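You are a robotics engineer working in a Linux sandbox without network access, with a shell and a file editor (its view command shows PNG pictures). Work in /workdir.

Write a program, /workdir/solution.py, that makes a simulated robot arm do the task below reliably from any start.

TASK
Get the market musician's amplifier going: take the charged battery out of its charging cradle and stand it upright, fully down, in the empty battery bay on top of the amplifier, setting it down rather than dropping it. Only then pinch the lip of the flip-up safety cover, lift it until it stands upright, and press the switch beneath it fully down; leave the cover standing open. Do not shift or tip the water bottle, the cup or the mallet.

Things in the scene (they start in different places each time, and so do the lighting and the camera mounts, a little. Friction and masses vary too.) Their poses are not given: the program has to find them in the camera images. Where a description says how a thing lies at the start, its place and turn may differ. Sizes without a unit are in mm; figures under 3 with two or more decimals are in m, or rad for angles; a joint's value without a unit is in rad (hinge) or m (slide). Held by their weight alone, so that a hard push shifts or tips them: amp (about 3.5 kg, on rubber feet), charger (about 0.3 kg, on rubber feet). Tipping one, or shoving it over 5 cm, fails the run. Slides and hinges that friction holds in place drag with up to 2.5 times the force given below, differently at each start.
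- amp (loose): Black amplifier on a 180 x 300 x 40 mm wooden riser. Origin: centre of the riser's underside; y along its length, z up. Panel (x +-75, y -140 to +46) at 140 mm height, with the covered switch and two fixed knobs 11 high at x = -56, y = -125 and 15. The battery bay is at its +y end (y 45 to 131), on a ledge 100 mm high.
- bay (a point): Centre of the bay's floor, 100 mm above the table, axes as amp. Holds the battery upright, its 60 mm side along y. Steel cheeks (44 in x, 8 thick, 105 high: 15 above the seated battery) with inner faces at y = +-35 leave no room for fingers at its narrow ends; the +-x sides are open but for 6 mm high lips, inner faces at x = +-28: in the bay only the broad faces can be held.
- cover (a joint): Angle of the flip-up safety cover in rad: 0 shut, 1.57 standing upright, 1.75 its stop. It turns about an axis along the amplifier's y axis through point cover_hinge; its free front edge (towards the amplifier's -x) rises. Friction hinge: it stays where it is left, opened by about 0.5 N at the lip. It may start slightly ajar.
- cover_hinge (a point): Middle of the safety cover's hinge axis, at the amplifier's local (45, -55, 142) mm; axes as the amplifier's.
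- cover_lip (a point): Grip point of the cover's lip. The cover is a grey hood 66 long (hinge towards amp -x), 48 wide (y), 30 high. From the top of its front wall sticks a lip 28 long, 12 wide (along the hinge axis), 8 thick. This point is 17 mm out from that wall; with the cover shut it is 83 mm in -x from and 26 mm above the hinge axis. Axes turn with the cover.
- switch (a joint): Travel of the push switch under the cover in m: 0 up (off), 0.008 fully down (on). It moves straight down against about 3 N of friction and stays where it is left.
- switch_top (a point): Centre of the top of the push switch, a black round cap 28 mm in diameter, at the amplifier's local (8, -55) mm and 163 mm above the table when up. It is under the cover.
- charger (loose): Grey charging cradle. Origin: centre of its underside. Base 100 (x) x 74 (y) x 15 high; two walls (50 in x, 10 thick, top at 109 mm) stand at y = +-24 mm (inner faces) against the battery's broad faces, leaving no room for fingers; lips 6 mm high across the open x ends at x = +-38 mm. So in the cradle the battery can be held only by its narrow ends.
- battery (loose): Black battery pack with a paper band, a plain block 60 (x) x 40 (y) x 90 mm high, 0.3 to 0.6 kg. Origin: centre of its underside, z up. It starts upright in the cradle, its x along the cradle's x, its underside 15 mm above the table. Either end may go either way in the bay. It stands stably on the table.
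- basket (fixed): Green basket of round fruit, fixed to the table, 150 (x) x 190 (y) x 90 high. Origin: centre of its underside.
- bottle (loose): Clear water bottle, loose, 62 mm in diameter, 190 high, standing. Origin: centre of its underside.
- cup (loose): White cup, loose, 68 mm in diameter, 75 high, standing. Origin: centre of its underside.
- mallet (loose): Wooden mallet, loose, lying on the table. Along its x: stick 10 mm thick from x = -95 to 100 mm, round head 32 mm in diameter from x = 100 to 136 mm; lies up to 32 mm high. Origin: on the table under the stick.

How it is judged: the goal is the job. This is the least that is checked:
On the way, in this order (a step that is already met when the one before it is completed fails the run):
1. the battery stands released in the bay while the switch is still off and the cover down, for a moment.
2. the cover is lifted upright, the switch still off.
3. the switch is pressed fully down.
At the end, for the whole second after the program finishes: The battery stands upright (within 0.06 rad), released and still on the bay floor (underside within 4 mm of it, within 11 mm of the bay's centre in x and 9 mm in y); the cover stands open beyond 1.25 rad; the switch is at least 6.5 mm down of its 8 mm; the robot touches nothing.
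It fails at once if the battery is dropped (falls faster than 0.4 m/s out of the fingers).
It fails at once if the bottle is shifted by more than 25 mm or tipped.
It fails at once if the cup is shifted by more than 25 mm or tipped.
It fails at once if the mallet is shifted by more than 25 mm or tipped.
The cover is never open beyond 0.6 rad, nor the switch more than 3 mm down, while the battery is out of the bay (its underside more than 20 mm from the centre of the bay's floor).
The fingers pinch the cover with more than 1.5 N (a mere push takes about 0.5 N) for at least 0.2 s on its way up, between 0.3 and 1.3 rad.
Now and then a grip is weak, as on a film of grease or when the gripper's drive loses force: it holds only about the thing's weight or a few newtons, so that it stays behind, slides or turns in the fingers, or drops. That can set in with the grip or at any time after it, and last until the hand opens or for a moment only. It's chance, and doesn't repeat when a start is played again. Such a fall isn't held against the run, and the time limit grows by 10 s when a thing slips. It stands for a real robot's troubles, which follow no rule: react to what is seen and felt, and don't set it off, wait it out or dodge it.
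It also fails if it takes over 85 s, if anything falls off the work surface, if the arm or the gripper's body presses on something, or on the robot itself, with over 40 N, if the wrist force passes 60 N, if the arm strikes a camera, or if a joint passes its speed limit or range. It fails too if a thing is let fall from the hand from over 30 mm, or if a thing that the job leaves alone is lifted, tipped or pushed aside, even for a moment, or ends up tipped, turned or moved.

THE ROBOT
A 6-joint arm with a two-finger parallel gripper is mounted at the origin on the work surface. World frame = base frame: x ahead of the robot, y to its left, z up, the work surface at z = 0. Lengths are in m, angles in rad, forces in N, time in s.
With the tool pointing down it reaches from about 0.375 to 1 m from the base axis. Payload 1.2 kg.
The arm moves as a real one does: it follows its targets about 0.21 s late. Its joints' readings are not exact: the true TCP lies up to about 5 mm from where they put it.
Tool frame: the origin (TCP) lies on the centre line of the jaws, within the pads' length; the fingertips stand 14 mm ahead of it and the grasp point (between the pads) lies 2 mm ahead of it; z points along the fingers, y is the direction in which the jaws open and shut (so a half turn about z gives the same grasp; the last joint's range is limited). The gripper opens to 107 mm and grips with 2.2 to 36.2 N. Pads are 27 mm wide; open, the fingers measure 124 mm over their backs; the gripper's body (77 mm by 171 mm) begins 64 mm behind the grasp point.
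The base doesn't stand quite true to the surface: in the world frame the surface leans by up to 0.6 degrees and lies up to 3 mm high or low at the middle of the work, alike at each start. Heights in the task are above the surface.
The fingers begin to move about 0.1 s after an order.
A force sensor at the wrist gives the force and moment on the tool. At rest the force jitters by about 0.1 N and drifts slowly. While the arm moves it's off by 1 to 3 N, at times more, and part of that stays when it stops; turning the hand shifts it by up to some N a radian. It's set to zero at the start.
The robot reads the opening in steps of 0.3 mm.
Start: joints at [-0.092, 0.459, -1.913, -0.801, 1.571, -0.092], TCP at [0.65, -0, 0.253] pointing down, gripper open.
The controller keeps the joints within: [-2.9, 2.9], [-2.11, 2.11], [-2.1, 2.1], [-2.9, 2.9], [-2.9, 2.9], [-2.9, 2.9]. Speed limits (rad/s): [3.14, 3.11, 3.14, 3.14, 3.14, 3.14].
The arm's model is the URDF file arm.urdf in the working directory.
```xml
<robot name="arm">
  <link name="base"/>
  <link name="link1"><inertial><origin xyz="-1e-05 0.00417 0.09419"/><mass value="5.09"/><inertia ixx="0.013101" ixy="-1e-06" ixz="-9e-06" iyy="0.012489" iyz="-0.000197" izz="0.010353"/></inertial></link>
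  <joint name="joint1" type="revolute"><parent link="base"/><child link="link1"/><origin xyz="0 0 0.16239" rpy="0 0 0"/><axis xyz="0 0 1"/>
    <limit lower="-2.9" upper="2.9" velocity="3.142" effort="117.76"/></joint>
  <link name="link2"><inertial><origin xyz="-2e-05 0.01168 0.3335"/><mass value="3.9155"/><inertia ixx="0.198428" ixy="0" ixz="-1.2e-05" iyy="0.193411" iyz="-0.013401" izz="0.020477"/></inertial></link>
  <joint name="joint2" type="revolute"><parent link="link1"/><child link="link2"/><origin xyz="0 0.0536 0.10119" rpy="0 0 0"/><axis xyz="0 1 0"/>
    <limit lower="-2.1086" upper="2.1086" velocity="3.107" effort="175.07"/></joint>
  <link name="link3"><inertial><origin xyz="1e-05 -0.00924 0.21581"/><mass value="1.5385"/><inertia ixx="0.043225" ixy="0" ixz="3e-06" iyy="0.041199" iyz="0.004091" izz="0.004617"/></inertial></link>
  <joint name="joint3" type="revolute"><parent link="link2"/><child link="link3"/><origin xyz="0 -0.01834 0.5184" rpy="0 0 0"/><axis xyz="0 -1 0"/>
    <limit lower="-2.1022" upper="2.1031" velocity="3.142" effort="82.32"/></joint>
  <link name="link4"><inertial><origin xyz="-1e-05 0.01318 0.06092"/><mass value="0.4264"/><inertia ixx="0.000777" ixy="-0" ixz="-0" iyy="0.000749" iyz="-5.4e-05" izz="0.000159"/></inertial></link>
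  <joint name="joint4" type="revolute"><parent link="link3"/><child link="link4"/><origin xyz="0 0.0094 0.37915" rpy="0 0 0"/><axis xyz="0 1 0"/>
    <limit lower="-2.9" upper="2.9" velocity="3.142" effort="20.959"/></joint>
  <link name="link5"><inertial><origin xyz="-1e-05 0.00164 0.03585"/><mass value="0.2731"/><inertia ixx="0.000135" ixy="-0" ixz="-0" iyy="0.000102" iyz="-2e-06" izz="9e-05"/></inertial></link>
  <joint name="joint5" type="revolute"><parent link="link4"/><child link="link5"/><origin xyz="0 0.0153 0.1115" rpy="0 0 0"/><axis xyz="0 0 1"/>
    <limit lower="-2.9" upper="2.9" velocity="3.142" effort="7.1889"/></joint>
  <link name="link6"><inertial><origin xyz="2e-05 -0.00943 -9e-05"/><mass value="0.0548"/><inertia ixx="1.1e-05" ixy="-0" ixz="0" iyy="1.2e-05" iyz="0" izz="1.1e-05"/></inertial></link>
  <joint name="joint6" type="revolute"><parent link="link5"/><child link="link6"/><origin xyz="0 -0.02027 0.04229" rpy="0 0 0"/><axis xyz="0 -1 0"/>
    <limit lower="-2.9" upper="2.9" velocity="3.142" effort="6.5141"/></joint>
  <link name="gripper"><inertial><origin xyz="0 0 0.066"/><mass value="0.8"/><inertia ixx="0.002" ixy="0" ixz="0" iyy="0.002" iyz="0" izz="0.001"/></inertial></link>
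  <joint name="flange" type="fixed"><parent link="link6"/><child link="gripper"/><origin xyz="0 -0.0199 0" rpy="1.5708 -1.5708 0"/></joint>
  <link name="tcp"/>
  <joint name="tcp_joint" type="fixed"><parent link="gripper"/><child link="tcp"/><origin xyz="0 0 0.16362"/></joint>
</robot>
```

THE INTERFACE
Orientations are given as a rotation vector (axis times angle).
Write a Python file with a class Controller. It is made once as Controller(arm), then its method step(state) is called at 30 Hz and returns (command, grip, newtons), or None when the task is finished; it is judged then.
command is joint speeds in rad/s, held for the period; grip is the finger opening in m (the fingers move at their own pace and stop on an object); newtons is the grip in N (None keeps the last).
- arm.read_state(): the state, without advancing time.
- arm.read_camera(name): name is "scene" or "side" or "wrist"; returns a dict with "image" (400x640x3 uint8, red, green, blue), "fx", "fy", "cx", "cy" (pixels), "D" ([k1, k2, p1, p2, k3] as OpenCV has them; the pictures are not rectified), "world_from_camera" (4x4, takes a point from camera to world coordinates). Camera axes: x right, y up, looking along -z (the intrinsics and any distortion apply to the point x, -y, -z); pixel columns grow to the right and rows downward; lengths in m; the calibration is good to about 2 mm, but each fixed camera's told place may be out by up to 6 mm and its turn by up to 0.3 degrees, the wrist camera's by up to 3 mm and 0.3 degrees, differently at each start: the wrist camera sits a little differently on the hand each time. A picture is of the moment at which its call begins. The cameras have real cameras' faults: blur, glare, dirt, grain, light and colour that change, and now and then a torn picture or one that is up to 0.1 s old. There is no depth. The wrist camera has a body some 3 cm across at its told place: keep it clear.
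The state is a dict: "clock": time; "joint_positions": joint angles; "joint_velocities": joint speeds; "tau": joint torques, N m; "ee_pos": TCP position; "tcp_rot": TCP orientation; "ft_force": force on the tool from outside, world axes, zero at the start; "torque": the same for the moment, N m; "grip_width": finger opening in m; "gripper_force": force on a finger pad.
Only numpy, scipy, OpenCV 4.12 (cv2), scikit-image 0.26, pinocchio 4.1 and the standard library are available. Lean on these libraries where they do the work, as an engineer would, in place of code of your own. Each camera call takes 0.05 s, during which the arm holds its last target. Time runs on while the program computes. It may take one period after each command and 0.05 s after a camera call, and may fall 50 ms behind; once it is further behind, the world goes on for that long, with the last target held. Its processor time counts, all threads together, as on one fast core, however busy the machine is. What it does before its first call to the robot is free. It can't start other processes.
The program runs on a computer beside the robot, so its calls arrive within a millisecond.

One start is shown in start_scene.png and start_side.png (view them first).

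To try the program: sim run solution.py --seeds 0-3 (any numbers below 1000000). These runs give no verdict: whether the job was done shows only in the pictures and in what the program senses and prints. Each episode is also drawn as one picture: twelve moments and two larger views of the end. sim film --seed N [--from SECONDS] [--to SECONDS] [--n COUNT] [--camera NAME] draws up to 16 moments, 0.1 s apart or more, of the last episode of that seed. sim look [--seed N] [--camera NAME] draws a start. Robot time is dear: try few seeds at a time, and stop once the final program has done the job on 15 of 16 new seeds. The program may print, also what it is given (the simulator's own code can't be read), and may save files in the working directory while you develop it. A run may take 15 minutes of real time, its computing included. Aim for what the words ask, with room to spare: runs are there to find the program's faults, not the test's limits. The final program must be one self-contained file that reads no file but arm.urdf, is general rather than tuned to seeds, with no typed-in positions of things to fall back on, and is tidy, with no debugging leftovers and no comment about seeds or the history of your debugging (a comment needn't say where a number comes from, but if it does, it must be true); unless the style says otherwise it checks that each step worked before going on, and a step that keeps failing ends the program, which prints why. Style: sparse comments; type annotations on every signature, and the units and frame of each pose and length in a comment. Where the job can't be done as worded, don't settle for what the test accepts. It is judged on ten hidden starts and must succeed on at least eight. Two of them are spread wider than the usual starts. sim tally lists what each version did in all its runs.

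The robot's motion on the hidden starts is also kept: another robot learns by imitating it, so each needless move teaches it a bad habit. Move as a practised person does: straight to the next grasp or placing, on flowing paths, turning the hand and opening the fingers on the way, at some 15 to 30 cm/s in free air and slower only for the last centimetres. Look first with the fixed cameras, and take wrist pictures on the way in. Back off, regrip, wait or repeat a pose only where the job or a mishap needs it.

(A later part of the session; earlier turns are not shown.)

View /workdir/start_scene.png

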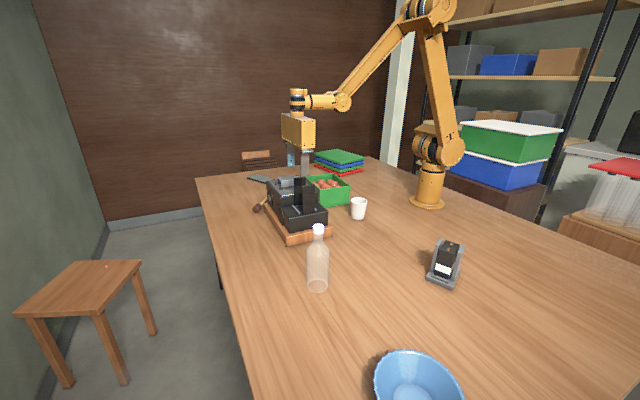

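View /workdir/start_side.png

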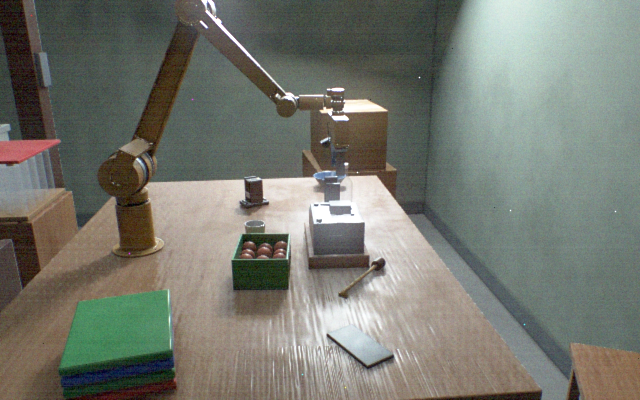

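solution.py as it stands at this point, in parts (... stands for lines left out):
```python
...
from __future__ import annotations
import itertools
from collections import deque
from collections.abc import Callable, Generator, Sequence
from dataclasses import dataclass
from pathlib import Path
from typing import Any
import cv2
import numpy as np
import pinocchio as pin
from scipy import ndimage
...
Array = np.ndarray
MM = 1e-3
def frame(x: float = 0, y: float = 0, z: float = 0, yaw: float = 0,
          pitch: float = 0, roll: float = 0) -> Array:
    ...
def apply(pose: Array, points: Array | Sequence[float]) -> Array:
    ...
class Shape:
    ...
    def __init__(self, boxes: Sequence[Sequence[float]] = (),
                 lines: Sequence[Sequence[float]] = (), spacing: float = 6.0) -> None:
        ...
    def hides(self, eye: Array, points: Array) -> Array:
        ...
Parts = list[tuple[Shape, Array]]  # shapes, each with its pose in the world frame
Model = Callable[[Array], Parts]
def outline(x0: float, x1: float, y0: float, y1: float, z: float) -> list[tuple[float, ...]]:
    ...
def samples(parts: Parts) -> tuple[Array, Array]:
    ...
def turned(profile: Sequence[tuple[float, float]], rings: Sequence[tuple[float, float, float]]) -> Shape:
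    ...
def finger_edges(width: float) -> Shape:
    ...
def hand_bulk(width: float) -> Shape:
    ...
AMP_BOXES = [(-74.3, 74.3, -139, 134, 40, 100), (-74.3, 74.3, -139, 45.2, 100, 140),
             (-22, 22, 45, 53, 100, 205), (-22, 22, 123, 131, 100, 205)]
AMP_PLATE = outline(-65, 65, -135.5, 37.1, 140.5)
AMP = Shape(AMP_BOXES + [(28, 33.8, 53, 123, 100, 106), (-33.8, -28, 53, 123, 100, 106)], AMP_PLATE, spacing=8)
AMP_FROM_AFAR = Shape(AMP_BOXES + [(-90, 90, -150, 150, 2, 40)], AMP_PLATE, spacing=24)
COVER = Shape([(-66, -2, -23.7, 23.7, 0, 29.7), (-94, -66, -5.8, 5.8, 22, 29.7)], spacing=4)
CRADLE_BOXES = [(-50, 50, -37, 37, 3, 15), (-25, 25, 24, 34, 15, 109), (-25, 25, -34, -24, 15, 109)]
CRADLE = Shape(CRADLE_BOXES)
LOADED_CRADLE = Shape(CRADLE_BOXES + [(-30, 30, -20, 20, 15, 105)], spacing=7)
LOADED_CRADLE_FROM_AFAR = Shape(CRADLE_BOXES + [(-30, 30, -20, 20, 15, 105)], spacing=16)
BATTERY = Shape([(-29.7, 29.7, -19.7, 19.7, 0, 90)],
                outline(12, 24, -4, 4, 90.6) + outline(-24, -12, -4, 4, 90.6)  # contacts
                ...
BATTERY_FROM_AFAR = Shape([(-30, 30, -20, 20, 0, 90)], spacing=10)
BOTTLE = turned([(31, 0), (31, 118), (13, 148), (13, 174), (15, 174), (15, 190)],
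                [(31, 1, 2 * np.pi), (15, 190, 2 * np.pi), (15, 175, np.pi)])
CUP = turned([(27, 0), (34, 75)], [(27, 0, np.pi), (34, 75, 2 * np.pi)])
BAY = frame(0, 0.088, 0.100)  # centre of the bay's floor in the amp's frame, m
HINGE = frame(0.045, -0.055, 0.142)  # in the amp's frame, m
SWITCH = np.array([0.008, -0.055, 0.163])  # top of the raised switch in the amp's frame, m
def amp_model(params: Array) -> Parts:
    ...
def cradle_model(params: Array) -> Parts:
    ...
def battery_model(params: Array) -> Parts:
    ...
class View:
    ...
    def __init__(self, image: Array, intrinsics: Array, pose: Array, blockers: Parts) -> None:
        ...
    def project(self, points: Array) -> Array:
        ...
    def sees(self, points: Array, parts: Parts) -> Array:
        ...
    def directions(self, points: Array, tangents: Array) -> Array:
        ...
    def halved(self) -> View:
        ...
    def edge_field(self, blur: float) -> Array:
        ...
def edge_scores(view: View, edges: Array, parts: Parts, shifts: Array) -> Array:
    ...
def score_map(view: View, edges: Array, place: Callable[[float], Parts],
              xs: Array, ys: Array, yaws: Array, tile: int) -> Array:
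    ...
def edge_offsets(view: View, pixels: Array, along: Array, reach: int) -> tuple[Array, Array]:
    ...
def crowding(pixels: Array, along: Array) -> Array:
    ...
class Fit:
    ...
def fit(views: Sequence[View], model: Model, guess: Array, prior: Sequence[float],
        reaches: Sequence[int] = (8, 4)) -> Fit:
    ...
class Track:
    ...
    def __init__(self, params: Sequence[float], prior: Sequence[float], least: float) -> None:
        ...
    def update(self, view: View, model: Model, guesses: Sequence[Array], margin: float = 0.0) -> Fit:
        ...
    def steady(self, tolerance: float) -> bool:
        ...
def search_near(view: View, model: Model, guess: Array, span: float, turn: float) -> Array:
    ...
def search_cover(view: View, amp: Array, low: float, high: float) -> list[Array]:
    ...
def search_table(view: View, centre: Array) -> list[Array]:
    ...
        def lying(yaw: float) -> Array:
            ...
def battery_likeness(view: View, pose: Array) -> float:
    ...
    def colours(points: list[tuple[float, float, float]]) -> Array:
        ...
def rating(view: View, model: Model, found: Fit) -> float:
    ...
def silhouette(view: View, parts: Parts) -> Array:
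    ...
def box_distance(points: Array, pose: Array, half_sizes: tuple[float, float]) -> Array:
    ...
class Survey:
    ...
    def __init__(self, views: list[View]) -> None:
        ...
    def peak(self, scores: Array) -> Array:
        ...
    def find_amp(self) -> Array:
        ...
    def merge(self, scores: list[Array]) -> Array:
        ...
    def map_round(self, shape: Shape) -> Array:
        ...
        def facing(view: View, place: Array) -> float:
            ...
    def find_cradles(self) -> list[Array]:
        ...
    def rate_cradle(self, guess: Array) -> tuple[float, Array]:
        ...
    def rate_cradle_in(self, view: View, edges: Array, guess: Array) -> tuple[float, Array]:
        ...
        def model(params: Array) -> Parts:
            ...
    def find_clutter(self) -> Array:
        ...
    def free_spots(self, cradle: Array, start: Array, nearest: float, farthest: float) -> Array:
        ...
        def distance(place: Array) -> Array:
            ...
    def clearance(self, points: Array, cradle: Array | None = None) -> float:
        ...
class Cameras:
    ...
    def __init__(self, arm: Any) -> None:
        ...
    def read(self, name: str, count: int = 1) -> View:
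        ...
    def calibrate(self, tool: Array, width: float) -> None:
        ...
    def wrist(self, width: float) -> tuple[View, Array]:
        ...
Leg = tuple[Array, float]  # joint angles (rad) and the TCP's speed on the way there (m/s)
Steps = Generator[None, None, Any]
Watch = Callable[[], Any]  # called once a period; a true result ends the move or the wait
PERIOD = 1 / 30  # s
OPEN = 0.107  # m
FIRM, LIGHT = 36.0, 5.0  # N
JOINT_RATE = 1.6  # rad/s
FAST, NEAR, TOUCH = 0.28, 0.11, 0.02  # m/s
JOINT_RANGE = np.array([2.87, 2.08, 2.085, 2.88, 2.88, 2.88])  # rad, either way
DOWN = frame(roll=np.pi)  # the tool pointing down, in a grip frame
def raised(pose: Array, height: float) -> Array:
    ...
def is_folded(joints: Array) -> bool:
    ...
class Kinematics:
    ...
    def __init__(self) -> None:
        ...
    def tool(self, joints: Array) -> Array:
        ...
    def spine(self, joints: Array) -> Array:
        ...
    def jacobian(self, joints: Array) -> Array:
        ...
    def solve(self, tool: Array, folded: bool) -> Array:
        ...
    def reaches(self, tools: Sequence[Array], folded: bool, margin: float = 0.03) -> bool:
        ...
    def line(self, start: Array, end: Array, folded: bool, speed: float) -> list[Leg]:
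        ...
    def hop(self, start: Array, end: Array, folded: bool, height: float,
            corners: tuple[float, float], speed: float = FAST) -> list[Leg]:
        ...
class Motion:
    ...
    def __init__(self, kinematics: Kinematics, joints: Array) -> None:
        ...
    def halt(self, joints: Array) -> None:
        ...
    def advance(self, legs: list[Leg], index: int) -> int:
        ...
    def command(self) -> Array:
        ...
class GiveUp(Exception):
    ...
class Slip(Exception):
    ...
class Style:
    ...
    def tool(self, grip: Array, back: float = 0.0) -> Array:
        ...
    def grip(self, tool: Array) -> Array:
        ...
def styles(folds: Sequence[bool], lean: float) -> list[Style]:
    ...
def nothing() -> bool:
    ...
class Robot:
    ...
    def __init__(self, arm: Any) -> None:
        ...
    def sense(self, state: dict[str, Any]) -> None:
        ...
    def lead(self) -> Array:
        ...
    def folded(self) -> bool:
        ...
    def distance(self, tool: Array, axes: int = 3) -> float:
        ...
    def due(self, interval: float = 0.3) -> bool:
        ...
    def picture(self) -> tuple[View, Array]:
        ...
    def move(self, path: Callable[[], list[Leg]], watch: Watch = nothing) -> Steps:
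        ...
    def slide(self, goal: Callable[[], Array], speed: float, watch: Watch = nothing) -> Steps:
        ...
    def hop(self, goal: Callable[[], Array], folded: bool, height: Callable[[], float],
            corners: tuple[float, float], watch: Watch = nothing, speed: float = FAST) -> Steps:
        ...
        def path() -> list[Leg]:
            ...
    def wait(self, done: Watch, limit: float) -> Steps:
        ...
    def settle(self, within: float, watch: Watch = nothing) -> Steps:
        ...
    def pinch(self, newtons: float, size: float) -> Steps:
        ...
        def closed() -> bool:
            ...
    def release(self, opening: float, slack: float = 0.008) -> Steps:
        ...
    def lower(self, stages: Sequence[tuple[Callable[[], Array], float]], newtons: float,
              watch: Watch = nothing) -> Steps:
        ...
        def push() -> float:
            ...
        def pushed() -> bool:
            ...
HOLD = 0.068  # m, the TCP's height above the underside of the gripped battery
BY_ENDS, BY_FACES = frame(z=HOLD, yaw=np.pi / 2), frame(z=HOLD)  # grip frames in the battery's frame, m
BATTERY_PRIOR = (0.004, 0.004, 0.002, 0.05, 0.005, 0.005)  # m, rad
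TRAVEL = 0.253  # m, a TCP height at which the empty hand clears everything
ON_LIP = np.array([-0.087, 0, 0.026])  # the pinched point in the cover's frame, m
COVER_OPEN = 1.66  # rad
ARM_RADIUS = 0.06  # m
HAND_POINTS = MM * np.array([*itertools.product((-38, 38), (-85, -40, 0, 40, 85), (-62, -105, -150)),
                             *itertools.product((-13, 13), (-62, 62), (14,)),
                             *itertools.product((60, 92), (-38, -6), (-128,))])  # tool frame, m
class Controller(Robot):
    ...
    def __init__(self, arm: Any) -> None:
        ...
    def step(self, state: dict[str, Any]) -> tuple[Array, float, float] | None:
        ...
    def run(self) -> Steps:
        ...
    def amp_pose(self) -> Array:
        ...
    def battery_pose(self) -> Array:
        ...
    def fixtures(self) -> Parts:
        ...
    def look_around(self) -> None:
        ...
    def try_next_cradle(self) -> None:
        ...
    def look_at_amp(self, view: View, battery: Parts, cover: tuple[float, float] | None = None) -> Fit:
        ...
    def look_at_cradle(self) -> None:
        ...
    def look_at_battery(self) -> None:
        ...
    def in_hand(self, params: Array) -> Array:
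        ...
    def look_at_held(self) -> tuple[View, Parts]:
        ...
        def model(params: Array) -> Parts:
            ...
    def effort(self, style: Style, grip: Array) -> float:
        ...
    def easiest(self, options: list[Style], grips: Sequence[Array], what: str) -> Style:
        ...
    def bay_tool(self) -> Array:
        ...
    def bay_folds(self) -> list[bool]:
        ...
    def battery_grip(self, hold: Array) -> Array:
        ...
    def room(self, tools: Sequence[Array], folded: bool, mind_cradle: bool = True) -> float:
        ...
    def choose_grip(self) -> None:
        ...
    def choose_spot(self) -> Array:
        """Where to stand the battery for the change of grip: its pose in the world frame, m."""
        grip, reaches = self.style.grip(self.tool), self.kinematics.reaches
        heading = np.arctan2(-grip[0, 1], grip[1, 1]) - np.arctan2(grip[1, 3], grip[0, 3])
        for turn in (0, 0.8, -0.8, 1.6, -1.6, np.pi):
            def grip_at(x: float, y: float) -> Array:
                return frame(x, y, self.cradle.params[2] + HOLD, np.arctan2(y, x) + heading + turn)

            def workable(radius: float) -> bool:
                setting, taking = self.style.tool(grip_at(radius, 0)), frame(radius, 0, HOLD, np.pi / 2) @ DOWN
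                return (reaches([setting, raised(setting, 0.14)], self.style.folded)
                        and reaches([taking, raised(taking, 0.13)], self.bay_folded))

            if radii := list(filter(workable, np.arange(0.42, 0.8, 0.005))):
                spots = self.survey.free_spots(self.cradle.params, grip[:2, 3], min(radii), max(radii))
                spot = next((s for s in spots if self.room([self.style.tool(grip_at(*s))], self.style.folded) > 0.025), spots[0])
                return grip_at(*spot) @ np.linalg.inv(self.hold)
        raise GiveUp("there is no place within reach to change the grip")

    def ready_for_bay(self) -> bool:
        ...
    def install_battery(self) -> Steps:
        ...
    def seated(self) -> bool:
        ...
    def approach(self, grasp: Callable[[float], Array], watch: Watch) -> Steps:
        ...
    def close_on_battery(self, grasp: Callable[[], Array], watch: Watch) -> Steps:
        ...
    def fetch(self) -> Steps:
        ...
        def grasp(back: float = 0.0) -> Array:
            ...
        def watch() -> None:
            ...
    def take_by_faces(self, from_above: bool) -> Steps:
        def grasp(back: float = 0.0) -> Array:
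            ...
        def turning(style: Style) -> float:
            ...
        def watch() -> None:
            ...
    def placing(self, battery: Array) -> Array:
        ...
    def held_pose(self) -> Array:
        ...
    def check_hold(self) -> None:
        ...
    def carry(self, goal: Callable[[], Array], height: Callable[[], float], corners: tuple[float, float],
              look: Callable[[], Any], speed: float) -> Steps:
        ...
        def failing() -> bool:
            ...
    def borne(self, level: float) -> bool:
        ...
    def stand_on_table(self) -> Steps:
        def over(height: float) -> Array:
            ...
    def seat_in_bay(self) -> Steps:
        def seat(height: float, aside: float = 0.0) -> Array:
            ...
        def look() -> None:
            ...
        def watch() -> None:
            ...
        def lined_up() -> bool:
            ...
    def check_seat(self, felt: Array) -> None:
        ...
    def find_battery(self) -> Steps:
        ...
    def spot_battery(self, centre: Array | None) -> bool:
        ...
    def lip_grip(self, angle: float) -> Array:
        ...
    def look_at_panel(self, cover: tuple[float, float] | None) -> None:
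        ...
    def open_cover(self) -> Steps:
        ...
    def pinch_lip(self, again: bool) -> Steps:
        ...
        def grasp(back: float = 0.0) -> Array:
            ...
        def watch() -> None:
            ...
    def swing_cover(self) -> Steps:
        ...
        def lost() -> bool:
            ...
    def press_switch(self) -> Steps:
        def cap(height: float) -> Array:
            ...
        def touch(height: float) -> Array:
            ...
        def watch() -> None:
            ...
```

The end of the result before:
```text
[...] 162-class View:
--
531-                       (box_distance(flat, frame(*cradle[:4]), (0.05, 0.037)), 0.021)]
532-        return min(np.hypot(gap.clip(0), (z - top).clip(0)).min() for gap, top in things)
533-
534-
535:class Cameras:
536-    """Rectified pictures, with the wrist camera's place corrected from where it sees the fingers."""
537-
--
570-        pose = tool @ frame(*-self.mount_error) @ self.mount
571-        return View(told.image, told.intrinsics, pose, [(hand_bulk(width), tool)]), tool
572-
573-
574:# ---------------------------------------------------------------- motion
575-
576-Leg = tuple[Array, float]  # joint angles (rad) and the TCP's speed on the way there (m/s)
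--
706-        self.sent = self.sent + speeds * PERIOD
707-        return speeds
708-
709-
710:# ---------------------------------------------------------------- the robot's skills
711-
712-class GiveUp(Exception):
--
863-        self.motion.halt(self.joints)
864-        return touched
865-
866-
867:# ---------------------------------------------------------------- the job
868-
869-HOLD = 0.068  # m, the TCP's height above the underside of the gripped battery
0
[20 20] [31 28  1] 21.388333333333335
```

```bash
cd /workdir; python - <<'E'
s=open('task.txt').read()
a='''                spot = next((s for s in spots if self.room([self.style.tool(grip_at(*s))], self.style.folded) > 0.025), spots[0])
                return grip_at(*spot) @'''
b='''                roomy = (s for s in spots if self.room([self.style.tool(grip_at(*s))], self.style.folded) > 0.025)
                return grip_at(*next(roomy, spots[0])) @'''
assert a in s; s=s.replace(a,b)
a='            def grip_at(x: float, y: float) -> Array:\n'
s=s.replace(a,a+'                """The grip (world frame, m) with the battery standing at a place."""\n')
open('task.txt','w').write(s)
E
cat vis.py cam.txt mot.txt task.txt > solution.py; sim run solution.py --seeds 100-103
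```

```text
seed 100: ran (24.78 s, 1.07 s of it while the program computed)
  peaks (forces smoothed over 0.04 s; joint_speed as a share of its limit): {'wrist_N': 20.48, 'joint_speed': 0.51}
  printed:
    Done: the battery is in the bay, the cover stands open and the switch is down.
seed 101: ran (26.4 s, 0.98 s of it while the program computed)
  peaks (forces smoothed over 0.04 s; joint_speed as a share of its limit): {'wrist_N': 15.11, 'joint_speed': 0.51}
  printed:
    Done: the battery is in the bay, the cover stands open and the switch is down.
seed 102: ran (29.87 s, 1.0 s of it while the program computed)
  peaks (forces smoothed over 0.04 s; joint_speed as a share of its limit): {'wrist_N': 15.45, 'joint_speed': 0.51}
  printed:
    Done: the battery is in the bay, the cover stands open and the switch is down.
seed 103: ran (26.74 s, 1.24 s of it while the program computed)
  peaks (forces smoothed over 0.04 s; joint_speed as a share of its limit): {'wrist_N': 12.25, 'joint_speed': 0.51}
  printed:
    Done: the battery is in the bay, the cover stands open and the switch is down.
seed 100 drawn, picture: /workdir/pics/film_78_100.png
seed 101 drawn, picture: /workdir/pics/film_78_101.png
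seed 102 drawn, picture: /workdir/pics/film_78_102.png
seed 103 drawn, picture: /workdir/pics/film_78_103.png
4 run
```

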